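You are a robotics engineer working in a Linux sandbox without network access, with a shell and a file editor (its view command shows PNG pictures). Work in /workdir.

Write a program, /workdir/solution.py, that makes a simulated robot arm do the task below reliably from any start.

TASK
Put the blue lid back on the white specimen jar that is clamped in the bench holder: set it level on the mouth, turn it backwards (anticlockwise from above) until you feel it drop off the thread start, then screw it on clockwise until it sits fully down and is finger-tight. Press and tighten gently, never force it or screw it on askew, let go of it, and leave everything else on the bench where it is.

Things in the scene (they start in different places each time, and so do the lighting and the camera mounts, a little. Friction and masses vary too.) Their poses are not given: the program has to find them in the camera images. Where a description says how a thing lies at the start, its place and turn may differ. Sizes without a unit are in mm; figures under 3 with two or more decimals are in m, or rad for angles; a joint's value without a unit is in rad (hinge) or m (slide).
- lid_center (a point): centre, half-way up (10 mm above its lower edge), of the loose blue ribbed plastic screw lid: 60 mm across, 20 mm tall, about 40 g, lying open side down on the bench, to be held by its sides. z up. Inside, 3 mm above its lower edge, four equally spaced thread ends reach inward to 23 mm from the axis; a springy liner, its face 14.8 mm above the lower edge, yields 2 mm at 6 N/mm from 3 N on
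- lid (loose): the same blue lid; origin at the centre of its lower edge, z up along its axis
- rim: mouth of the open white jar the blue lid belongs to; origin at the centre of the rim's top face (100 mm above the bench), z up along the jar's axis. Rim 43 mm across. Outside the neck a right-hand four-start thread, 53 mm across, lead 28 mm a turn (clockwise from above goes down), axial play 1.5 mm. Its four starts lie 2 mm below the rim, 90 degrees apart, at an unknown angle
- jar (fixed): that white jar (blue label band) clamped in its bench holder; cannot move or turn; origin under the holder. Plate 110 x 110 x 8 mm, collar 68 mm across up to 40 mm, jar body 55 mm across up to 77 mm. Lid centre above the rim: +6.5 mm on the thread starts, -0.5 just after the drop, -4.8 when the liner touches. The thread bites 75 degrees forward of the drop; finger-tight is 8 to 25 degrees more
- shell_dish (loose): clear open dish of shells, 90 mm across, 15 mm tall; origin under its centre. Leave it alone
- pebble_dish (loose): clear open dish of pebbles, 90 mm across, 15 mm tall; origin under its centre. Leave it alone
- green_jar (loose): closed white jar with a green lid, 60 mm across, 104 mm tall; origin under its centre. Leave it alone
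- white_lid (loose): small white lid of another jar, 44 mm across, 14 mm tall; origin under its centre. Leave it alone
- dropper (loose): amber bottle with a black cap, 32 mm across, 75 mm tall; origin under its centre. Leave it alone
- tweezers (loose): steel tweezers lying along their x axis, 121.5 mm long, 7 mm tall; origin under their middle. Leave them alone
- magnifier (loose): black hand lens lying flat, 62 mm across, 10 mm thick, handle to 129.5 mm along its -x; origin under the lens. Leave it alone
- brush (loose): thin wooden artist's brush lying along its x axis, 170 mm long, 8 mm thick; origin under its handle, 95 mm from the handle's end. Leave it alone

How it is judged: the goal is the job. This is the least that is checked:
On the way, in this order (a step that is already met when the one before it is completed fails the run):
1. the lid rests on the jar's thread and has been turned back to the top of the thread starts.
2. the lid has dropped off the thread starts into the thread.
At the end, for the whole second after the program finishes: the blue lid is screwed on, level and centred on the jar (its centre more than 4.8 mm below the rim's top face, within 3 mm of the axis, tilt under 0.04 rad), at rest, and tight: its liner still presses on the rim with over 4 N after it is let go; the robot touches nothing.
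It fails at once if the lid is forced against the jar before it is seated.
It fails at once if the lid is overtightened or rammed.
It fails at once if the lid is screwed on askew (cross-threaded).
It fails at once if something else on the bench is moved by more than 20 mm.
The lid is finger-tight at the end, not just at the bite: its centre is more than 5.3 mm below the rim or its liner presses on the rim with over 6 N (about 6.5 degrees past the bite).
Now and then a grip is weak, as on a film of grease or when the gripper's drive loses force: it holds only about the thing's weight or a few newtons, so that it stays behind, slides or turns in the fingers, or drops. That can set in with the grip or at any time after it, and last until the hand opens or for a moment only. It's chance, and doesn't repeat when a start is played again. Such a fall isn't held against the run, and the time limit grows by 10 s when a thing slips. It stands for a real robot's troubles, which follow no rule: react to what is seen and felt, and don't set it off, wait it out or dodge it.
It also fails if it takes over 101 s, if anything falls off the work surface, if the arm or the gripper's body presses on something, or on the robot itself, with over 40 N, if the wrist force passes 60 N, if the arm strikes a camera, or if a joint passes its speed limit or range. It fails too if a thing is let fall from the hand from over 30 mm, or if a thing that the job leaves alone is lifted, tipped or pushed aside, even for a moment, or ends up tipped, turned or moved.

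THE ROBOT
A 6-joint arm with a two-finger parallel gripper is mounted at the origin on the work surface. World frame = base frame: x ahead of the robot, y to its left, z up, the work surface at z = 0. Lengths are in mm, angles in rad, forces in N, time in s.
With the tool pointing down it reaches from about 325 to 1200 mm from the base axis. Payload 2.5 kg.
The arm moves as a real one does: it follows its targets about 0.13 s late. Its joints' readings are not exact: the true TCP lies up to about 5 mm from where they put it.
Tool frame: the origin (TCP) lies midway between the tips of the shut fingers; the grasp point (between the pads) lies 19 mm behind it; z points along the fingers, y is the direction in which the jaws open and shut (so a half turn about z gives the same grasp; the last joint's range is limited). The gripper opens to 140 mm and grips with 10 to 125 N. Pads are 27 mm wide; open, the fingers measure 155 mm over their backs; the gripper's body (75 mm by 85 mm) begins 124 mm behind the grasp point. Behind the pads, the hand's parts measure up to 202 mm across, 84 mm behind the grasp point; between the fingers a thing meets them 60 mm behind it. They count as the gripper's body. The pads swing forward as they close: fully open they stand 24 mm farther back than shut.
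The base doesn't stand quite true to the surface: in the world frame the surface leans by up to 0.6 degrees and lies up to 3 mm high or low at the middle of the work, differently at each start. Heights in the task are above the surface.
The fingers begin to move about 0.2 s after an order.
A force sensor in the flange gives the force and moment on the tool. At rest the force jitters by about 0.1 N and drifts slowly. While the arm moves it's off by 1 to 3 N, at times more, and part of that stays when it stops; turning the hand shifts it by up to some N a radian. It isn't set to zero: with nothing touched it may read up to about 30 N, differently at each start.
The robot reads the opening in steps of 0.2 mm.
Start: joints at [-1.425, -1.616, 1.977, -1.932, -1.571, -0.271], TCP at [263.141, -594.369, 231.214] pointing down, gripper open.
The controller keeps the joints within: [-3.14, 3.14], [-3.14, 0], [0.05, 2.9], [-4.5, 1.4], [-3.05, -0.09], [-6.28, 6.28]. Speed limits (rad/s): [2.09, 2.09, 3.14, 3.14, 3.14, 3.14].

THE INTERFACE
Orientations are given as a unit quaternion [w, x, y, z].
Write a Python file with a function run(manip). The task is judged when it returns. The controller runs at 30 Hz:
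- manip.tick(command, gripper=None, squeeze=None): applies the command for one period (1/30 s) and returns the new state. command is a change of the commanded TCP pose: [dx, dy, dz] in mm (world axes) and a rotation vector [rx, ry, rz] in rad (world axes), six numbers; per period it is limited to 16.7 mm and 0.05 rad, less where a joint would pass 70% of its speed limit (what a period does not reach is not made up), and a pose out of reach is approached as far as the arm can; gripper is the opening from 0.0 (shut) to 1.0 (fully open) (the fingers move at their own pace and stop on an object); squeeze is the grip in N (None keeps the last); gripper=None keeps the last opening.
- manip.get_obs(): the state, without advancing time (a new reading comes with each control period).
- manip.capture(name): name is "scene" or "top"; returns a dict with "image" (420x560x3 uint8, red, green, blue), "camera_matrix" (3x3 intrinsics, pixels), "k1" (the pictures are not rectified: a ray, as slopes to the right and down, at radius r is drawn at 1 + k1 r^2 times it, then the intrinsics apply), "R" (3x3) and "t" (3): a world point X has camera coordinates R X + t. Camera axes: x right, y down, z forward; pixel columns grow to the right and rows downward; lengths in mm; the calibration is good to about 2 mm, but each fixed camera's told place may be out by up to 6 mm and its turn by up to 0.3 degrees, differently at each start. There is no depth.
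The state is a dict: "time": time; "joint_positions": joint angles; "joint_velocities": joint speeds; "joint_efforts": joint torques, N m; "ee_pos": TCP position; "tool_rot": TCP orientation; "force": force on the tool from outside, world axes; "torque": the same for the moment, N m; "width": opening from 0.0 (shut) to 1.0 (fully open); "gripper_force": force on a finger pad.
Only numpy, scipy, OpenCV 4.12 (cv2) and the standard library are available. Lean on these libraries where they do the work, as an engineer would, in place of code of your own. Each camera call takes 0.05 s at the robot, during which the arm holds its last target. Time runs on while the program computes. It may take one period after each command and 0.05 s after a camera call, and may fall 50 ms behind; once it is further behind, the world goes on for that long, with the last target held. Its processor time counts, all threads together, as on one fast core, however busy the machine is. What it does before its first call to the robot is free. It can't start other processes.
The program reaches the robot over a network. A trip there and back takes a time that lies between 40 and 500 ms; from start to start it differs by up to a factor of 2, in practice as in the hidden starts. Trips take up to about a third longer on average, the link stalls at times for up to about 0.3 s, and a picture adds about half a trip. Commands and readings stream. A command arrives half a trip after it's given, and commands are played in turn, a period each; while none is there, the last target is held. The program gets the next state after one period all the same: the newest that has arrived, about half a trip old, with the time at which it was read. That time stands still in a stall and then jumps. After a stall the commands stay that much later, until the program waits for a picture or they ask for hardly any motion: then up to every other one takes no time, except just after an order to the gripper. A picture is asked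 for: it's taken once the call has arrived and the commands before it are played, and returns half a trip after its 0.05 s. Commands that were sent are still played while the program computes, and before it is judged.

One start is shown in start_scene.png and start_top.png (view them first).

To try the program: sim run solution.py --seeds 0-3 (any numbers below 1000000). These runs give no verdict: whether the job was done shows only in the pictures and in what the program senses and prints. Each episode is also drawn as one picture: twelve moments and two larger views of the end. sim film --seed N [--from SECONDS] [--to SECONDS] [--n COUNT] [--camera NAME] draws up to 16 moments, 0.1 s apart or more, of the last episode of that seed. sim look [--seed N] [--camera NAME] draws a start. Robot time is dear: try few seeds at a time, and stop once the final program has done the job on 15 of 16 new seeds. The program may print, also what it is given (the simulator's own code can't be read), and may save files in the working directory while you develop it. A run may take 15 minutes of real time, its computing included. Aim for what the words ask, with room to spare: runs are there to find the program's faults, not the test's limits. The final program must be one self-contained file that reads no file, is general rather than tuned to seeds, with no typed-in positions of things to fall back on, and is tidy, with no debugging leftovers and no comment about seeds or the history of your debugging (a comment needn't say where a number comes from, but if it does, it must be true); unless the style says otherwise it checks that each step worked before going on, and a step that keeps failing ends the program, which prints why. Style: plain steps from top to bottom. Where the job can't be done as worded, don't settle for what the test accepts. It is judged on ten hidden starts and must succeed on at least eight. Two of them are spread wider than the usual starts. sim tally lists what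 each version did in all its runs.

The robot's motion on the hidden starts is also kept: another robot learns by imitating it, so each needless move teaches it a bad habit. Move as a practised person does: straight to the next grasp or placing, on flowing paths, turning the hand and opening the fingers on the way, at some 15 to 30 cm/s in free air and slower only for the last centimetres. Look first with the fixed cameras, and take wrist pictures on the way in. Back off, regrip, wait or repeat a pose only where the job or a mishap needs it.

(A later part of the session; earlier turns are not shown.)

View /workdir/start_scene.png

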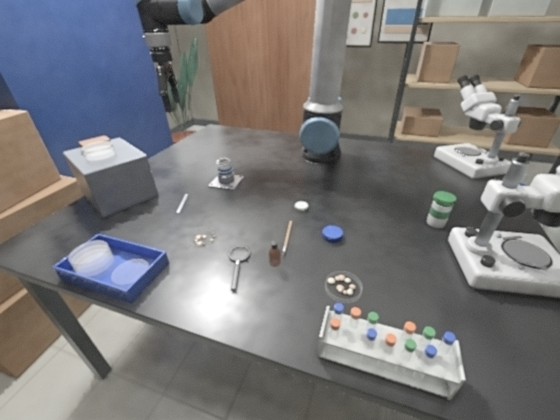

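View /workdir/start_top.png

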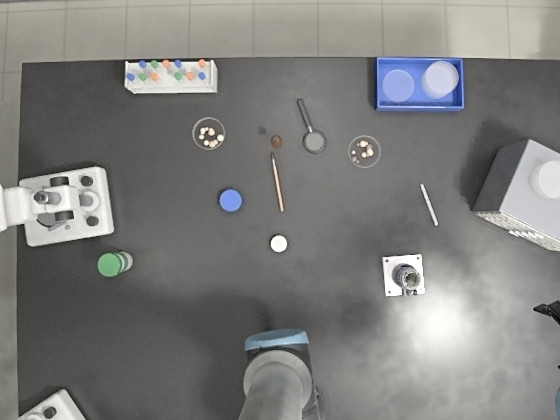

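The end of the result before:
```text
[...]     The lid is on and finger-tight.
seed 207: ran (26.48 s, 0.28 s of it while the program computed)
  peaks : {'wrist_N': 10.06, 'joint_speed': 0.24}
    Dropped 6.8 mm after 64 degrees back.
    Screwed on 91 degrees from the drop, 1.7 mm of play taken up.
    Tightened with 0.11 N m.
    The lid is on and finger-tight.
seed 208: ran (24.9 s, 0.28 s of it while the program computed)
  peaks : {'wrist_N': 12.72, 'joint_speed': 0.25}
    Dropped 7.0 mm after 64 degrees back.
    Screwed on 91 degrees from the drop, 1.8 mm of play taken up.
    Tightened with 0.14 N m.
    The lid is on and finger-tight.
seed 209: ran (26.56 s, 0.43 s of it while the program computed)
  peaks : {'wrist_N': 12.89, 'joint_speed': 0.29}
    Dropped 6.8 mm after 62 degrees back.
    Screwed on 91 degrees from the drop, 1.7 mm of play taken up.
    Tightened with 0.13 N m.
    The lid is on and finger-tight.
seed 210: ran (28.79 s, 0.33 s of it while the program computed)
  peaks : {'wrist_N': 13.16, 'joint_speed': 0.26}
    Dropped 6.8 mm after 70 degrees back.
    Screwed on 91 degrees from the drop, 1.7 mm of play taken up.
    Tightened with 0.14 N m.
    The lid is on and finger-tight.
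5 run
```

```bash
cd /workdir; r(){ sim run solution.py --seeds $1 | sed 's/(forces smoothed.*limit)//' | grep -v -e printed: -e drawn; }; r 211-215; python3 -c "
import cv2,glob,numpy as np
ims=[]
for s in range(200,216):
    f=glob.glob(f'pics/film_*_{s}.png')[0]; im=cv2.imread(f); a=cv2.resize(im[:225,:300],(600,450),interpolation=cv2.INTER_CUBIC); b=im[675:1125,600:]
    ims.append(np.hstack([a[150:380,90:570],b[150:380,90:570]]))
cv2.imwrite('dev/m.png',np.vstack([np.hstack(ims[i:i+2]) for i in range(0,16,2)]))"
```

View /workdir/dev/m.png

```bash
cd /workdir; sed -n '1,60p;/^def spot_jar/,/^def fit_jar_from_above/p;/---- the steps/,/^def turn_back/p;/---- mishaps/,$p' solution.py; awk 'length>120' solution.py; wc -l solution.py; sim tally | tail -30
```

```text
seed 211: ran (35.28 s, 0.43 s of it while the program computed)
  peaks : {'wrist_N': 15.37, 'joint_speed': 0.28}
    Mishap: the grip is weak
    Dropped 6.9 mm after 176 degrees back.
    Screwed on 91 degrees from the drop, 1.8 mm of play taken up.
    Tightened with 0.13 N m.
    The lid is on and finger-tight.
seed 212: ran (30.62 s, 0.36 s of it while the program computed)
  peaks : {'wrist_N': 13.63, 'joint_speed': 0.29}
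    Dropped 6.8 mm after 105 degrees back.
    Screwed on 91 degrees from the drop, 1.3 mm of play taken up.
    Tightened with 0.14 N m.
    The lid is on and finger-tight.
seed 213: ran (26.52 s, 0.36 s of it while the program computed)
  peaks : {'wrist_N': 13.96, 'joint_speed': 0.3}
    Dropped 6.9 mm after 61 degrees back.
    Screwed on 91 degrees from the drop, 1.8 mm of play taken up.
    Tightened with 0.11 N m.
    The lid is on and finger-tight.
seed 214: ran (48.17 s, 0.33 s of it while the program computed)
  peaks : {'wrist_N': 14.34, 'joint_speed': 0.22}
    Dropped 6.6 mm after 114 degrees back.
    Screwed on 91 degrees from the drop, 1.6 mm of play taken up.
    Mishap: the lid turned too easily to be tight
    Dropped 6.8 mm after 173 degrees back.
    Screwed on 91 degrees from the drop, 1.7 mm of play taken up.
    Tightened with 0.13 N m.
    The lid is on and finger-tight.
seed 215: ran (26.44 s, 0.38 s of it while the program computed)
  peaks : {'wrist_N': 12.38, 'joint_speed': 0.26}
    Dropped 6.9 mm after 46 degrees back.
    Screwed on 91 degrees from the drop, 1.8 mm of play taken up.
    Tightened with 0.15 N m.
    The lid is on and finger-tight.
5 run
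```

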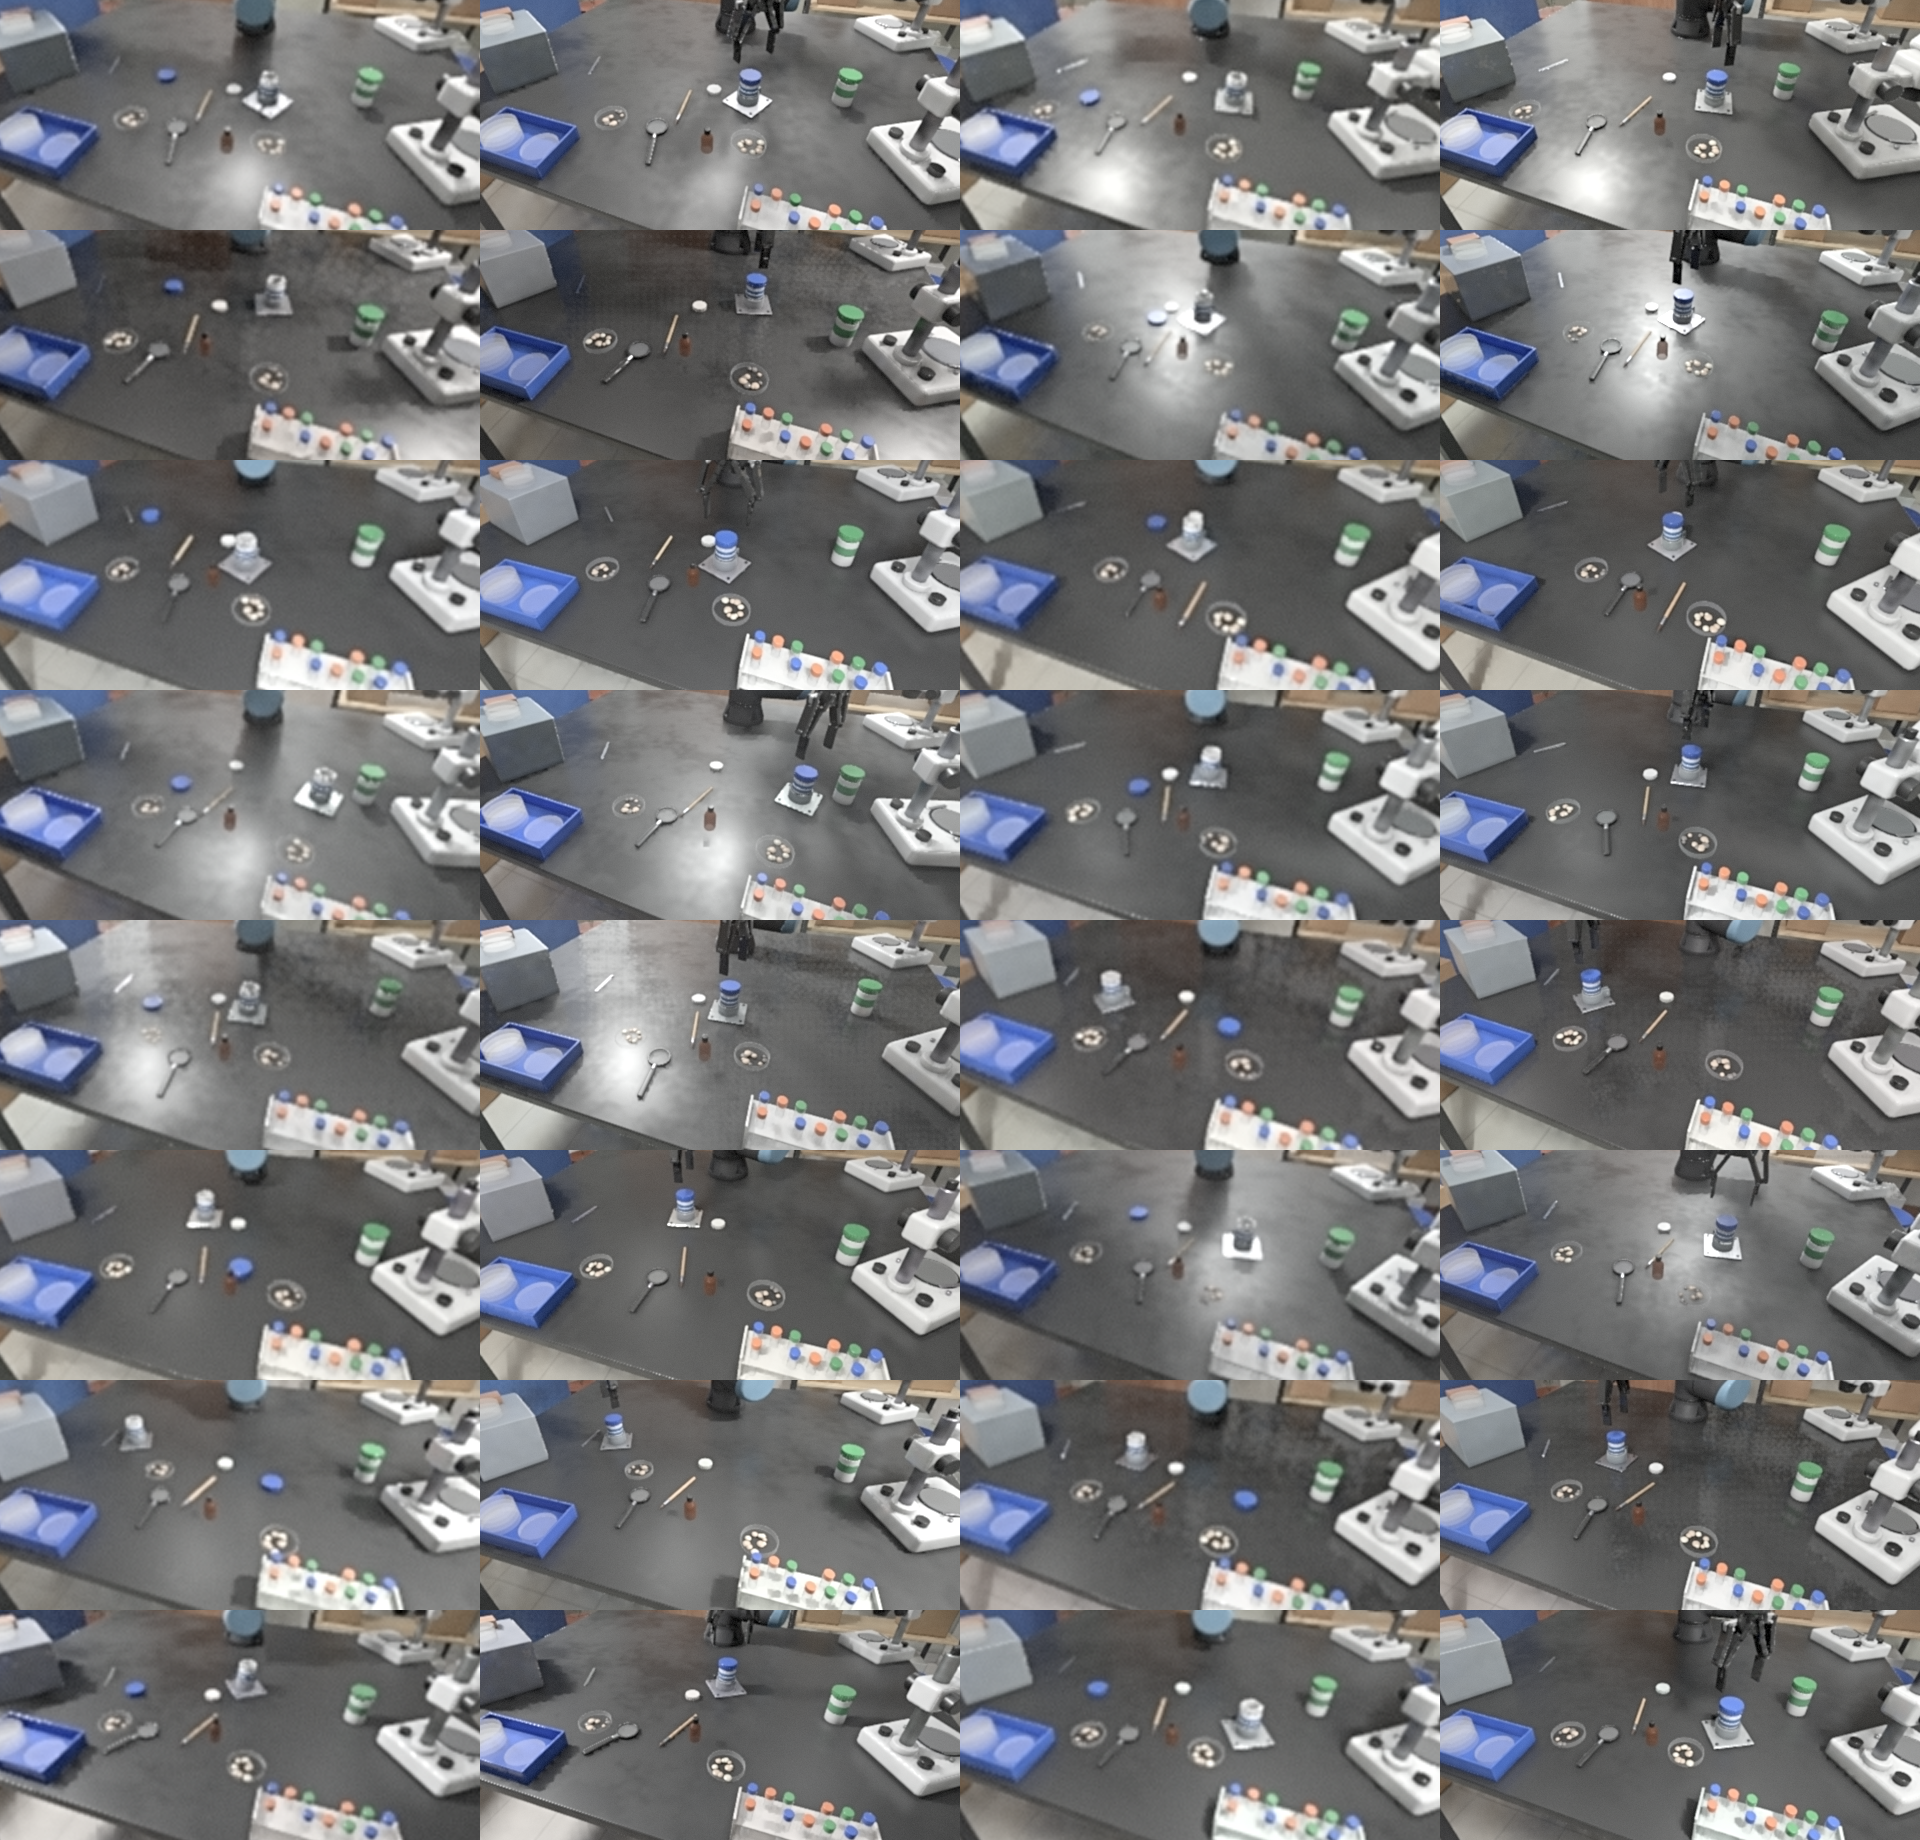

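```text
"""Put the blue lid on the clamped specimen jar and screw it finger-tight.

The fixed cameras bring the lid to within a few millimetres of the mouth; the
rest is done by feel.  Units: mm, rad, N, N m, s.
"""
from collections import deque

import cv2
import numpy as np
from scipy.interpolate import BSpline
from scipy.optimize import least_squares

DT = 1 / 30
DEG = np.pi / 180

LID_RADIUS = 30.0
LID_HEIGHT = 20.0
RIM_HEIGHT = 100.0
PITCH = 7.0                   # between neighbouring threads: the depth of the drop
LEAD = 28 / (2 * np.pi)       # rise per radian turned anticlockwise
PLAY = 1.5                    # axial play of the thread
LINER_ANGLE = 55 * DEG        # forward of the drop, the liner touches
BITE_ANGLE = 75 * DEG         # forward of the drop, the thread bites

OPENING = 102 / 140           # fingers clear of the lid
SQUEEZE = 50.0
GRASP_Z = 3.5                 # TCP height that puts the pads on the lid's upper two thirds
RIM_Z = GRASP_Z + RIM_HEIGHT  # TCP height at which the held lid's lower edge is level with the rim
HOVER = 15.0                  # lid's lower edge above the rim while aiming
LEVER = 0.32                  # m from the force sensor to the held lid

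# The arm gives way by 1 mm to about 13 N, so a target set below the hand is a gentle press.
PRESS = 0.33
LIGHT_PRESS = 0.18
SEEK = 0.5                    # added to the press while nothing is felt
TOUCH = 2.2                   # N from which the lid counts as resting on the jar

TIGHT_ANGLE = BITE_ANGLE + 16 * DEG     # the middle of the finger-tight range
TIGHT_TWIST = 0.08            # N m: a finger-tight lid takes more than this to turn
BINDING = 0.18                # N m gained within a few degrees: stop turning
TRIES = 4


class Failure(Exception):
    """The job cannot go on."""


class Lost(Exception):
    """The lid is no longer in the hand."""


class Askew(Exception):
    """The lid is not in the thread and may no longer be level in the hand."""


class Slipped(Exception):
    """The lid is in the thread but does not follow the hand."""


def heading(angle):
def spot_jar(top, scene, disagreement):
    """Rough xy of the jar: from above a whole bright ring round a dark mouth, from the side a blue label."""
    xs, ys = np.arange(200, 950, 2.5), np.arange(-600, 600, 2.5)
    plan = top.plan(top.grey, xs, ys, RIM_HEIGHT)
    x, y = 2.5 * np.mgrid[-10:11, -10:11]
    radius = np.hypot(x, y)
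    ring, mouth = (radius > 19) & (radius < 25), radius < 13
    quarters = [ring & side for side in (x > abs(y), -x > abs(y), y > abs(x), -y > abs(x))]
    score = np.min([cv2.filter2D(plan, -1, arc / arc.sum() - mouth / mouth.sum(), borderType=cv2.BORDER_REPLICATE)
                    for arc in quarters], axis=0)
    score[cv2.blur(top.plan(top.blue, xs, ys, RIM_HEIGHT), (11, 11)) > 25] = 0
    best, best_score = None, 100.0
    for _ in range(8):
        i, j = np.unravel_index(score.argmax(), score.shape)
        xy = np.array([xs[i], ys[j]])
        front = xy + disagreement + 27 * heading(scene.bearing(xy))
        column = [scene.plan(scene.blue, front[:1], front[1] + np.arange(-10, 11, 5), z).mean()
                  for z in range(12, 112, 4)]
        label = max(column[k] - 1.2 * max(column[k - 6], column[k + 6]) for k in range(6, len(column) - 6))
        if score[i, j] * min(label, 8) > best_score:
            best, best_score = xy, score[i, j] * min(label, 8)
        score[max(i - 12, 0):i + 12, max(j - 12, 0):j + 12] = 0
    return best


def fit_jar_from_above(top, xy):
# ---------------------------------------------------------------- the steps

class Bench:
    """Where each camera sees the jar and the lid; the two may differ by a few centimetres."""

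    def __init__(self, arm):
        self.top, self.scene = arm.look("top"), arm.look("scene")
        lid = spot_lid(self.top)
        if lid is None:
            raise Failure("the top camera shows no blue lid")
        self.lid_top, _ = fit_lid(self.top, lid, 0)
        lid = spot_lid(self.scene)
        if lid is None or np.linalg.norm(lid - self.lid_top) > 55:
            lid = self.lid_top
        self.lid_scene, _ = fit_lid(self.scene, lid, 0)
        self.disagreement = self.lid_scene - self.lid_top
        jar = spot_jar(self.top, self.scene, self.disagreement)
        if jar is None:
            raise Failure("the cameras show no open jar")
        self.jar_top = fit_jar_from_above(self.top, jar)
        self.jar_scene = fit_jar_from_side(self.scene, self.jar_top + self.disagreement)
        self.jar = self.jar_top     # the best guess so far in the arm's frame

    def facing(self, xy):
        """The hand yaw that shows the scene camera one pad in front of the lid."""
        return self.scene.bearing(xy) - np.pi / 2

    def grasp(self):
        """The hand's xy and yaw for gripping the lid on the bench."""
        bearing = self.scene.bearing(self.lid_top)
        xy = self.lid_top + rotated([0.25, 0.5] * rotated(self.disagreement, -bearing), bearing)
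        return xy, clear_yaw(self.top, self.lid_top, self.facing(xy))

    def lid_is_on_jar(self, scene):
        xs, ys = self.jar_scene[:, None] + np.arange(-15, 16, 5.0)
        before, now = (view.plan(view.blue, xs, ys, RIM_HEIGHT + 8).mean() for view in (self.scene, scene))
        return now - before > 12


def open_hand(arm):
    if not arm.wait_for(lambda: arm.width() > 80, 2.0, gripper=OPENING):
        raise Failure("the fingers did not open")


def pick_up_lid(arm, bench):
    """Grip the lid on the bench, and learn from it how the top camera's frame lies to the arm's."""
    xy, yaw = bench.grasp()
    above = min(arm.pos[2], 190) - GRASP_Z
    arm.move([[*xy, GRASP_Z + share * above] for share in (1, 0.4, 0)], yaw, gripper=OPENING)
    for _ in range(TRIES):
        arm.wait_for(lambda: arm.firm() or arm.width() < 45, 1.2, gripper=0.0, squeeze=SQUEEZE)
        if not arm.holding():
            raise Lost("the fingers did not close on the lid")
        scene = arm.look("scene")
        if arm.firm():
            break
        print("Mishap: the grip is weak")
        open_hand(arm)
    else:
        raise Failure("the grip stays weak")
    # The jaws have pushed the lid to their middle by as much as camera and arm disagree.
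    seen, _ = fit_lid(scene, bench.lid_scene, 0, yaw)
    jaws = heading(yaw + np.pi / 2)
    pushed = np.clip((seen - bench.lid_scene) @ jaws, -22, 22)
    bench.jar = bench.jar_top + xy - bench.lid_top - pushed * jaws


def carry(arm, points, yaw=None, **pace):
    arm.move(points, yaw, stop=lambda: not arm.holding(), **pace)
    arm.wait_for(arm.arrived, 1.0)
    if not arm.holding():
        raise Lost("the lid slipped out of the fingers")


def bring_over_mouth(arm, bench):
    """Carry the lid to the jar, correct its place there with the scene camera and lower it to just above the rim."""
    xy, grasp_yaw, jar, z = arm.pos[:2], arm.yaw, bench.jar, RIM_Z + HOVER
    carry(arm, [[*xy, 30], [*xy, z + 25], [*jar, z + 25], [*jar, z]], bench.facing(jar))
    scene = arm.look("scene")
    if not arm.firm():
        raise Askew("the grip is too weak to screw with")
    seen, offset = fit_lid(scene, bench.jar_scene, RIM_HEIGHT + HOVER, arm.yaw)
    arm.set_offset(offset)
    # The scene camera is sure of left and right, but cannot tell nearer from lower.
    bearing = scene.bearing(jar)
    by_top = rotated(jar + offset * heading(grasp_yaw) - arm.pos[:2], -bearing)
    by_scene = rotated(bench.jar_scene - seen, -bearing)
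    shift = by_top + [0.2, 0.9] * np.clip(by_scene - by_top, -10, 10)
    lower = (shift[0] - by_scene[0]) * scene.steepness(jar, z)
    bench.jar = arm.pos[:2] + rotated(shift, bearing)
    carry(arm, [[*bench.jar, RIM_Z + max(lower, 0) + 4]], speed=60, ease=0.4)
    arm.tare()


def turn_back_to_drop(arm):
# ---------------------------------------------------------------- mishaps

def regrip_on_jar(arm, xy, z, yaw):
    """Let the lid settle on the jar and take it again, slowly and giving way to it."""
    open_hand(arm)
    arm.set_offset(0.0)
    arm.move([[*xy, arm.pos[2]], [*xy, (arm.pos[2] + z) / 2], [*xy, z]], yaw, speed=150, ease=0.4)
    arm.wait_for(arm.arrived, 1.0)
    arm.wait(0.2)
    arm.tare()
    width = 72.0
    for _ in range(round(8 / DT)):
        if np.linalg.norm(arm.side_force()) < 2:
            width = max(width - 0.3, 56.0)
        arm.comply(0.0, 0.0, gripper=width / 140, squeeze=10.0)
        if arm.width() < 57 or (width == 56 and arm.state["gripper_force"] > 5):
            break
    if arm.width() < 58:
        raise Lost("the fingers find no lid on the jar")
    for squeeze in np.r_[np.linspace(10, SQUEEZE, 8), [SQUEEZE] * 30]:
        arm.comply(0.0, 0.0, gripper=0.0, squeeze=squeeze)
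        if arm.state["gripper_force"] > 0.9 * SQUEEZE:
            break


def put_back_on_bench(arm, bench):
    """Take the lid off the jar and set it down where it lay, so that it can be gripped level again."""
    clear = min(arm.pos[2] + 13, RIM_Z + 10)
    for _ in range(round(12 / DT)):
        if arm.measured()[0][2] > clear or not arm.holding():
            break
        caught = arm.press() < -TOUCH - 1
        arm.comply(20 * DEG * caught, -PRESS if caught else -1.0)
    else:
        raise Failure("the lid is stuck on the jar")
    arm.set_offset(0.0)
    (xy, yaw), z = bench.grasp(), RIM_Z + HOVER + 30
    carry(arm, [[*arm.pos[:2], z - 15], [*arm.pos[:2], z], [*xy, z], [*xy, 50], [*xy, GRASP_Z + 16]], yaw, speed=200)
    arm.tare()
    for _ in range(round(6 / DT)):
        if arm.press() > TOUCH or arm.measured()[0][2] < GRASP_Z - 3:
            break
        arm.comply(0.0, 2.0)
    arm.comply(0.0, 0.0)
    open_hand(arm)


def find_lid_again(arm, bench):
    """Look for a lid that has left the hand.  Returns whether it lies on the jar."""
    open_hand(arm)
    arm.set_offset(0.0)
    if arm.pos[2] < RIM_HEIGHT + 30:
        arm.move([[*arm.pos[:2], RIM_HEIGHT + 50]])
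    scene = arm.look("scene")
    if bench.lid_is_on_jar(scene):
        return True
    lid = spot_lid(scene)
    if lid is not None:
        bench.lid_scene, _ = fit_lid(scene, lid, 0)
        bench.lid_top = bench.lid_scene - bench.disagreement
        return False
    # Something hides it from the side: swing the arm out of the top camera's way.
    aside = rotated(arm.pos[:2], -np.copysign(0.6, arm.pos[1]))
    arm.move([[*aside, 230]])
    arm.wait_for(arm.arrived, 1.0)
    top = arm.look("top")
    lid = spot_lid(top)
    if lid is None:
        raise Failure("the dropped lid is nowhere to be seen lying flat")
    bench.lid_top, _ = fit_lid(top, lid, 0)
    bench.lid_scene = bench.lid_top + bench.disagreement
    return False


# ---------------------------------------------------------------- the job

def seat_and_tighten(arm, bench):
    """From the lid held over the mouth to the lid tight and let go.

    After a slip its place on the thread is unknown, so the drop is sought afresh.
    """
    for attempt in range(TRIES):
        if attempt:
            regrip_on_jar(arm, arm.pos[:2], RIM_Z - 10, min(arm.yaw, bench.facing(arm.pos) + np.pi / 2))
        try:
            drop_yaw = turn_back_to_drop(arm)
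            twist = screw_on(arm, drop_yaw)
            let_go(arm, twist)
            return
        except Slipped as why:
            print("Mishap:", why)
    raise Failure("the lid will not come tight")


def put_lid_on_jar(arm):
    bench = Bench(arm)
    mishap = None
    for _ in range(TRIES):
        try:
            if isinstance(mishap, Askew):
                put_back_on_bench(arm, bench)
            elif isinstance(mishap, Lost) and find_lid_again(arm, bench):
                regrip_on_jar(arm, bench.jar, RIM_Z - 5, bench.facing(bench.jar))
                put_back_on_bench(arm, bench)
            pick_up_lid(arm, bench)
            bring_over_mouth(arm, bench)
            seat_and_tighten(arm, bench)
            break
        except (Lost, Askew) as why:
            print("Mishap:", why)
            mishap = why
    else:
        raise Failure("the lid cannot be got into the thread")

    arm.move([arm.pos + [0, 0, 70]], speed=200)
    if not bench.lid_is_on_jar(arm.look("scene")):
        raise Failure("the lid is not seen on the jar")


def run(manip):
    try:
        put_lid_on_jar(Arm(manip))
        print("The lid is on and finger-tight.")
    except Failure as why:
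        print("Stopped:", why)
729 solution.py
versions 1-2: 3 runs
version 3, dev/e1.py: 1 runs, on seeds 2; peak wrist force 12 N, highest fall 0 mm, largest shift of a thing to be left alone 0 mm
version 4, dev/cap.py: 10 runs, on seeds 3-12; peak wrist force 0 N, highest fall 0 mm, largest shift of a thing to be left alone 0 mm
version 5, dev/e2.py: 1 runs, on seeds 2; peak wrist force 11 N, highest fall 0 mm, largest shift of a thing to be left alone 0 mm
version 6, dev/try.py: 4 runs, on seeds 1-4; peak wrist force 16 N, highest fall 0 mm, largest shift of a thing to be left alone 0 mm
version 7, dev/try.py: 6 runs, on seeds 5-10; peak wrist force 17 N, highest fall 0 mm, largest shift of a thing to be left alone 0 mm
version 8, dev/try.py: 4 runs, on seeds 5-8; peak wrist force 16 N, highest fall 103 mm, largest shift of a thing to be left alone 6 mm
version 9, dev/try.py: 4 runs, on seeds 11-14; peak wrist force 64 N, highest fall 21 mm, largest shift of a thing to be left alone 0 mm
version 10, dev/try.py: 3 runs, on seeds 11-13; peak wrist force 18 N, highest fall 0 mm, largest shift of a thing to be left alone 0 mm
version 11, dev/try.py: 1 runs, on seeds 14; peak wrist force 12 N, highest fall 0 mm, largest shift of a thing to be left alone 0 mm
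version 12, solution.py: 6 runs, on seeds 100-105; peak wrist force 21 N, highest fall 0 mm, largest shift of a thing to be left alone 0 mm
version 13, dev/try.py: 3 runs, on seeds 100-101,105; peak wrist force 13 N, highest fall 0 mm, largest shift of a thing to be left alone 0 mm
version 14, solution.py as it stands: 17 runs, on seeds 105,200-215; peak wrist force 15 N, highest fall 0 mm, largest shift of a thing to be left alone 0 mm
```

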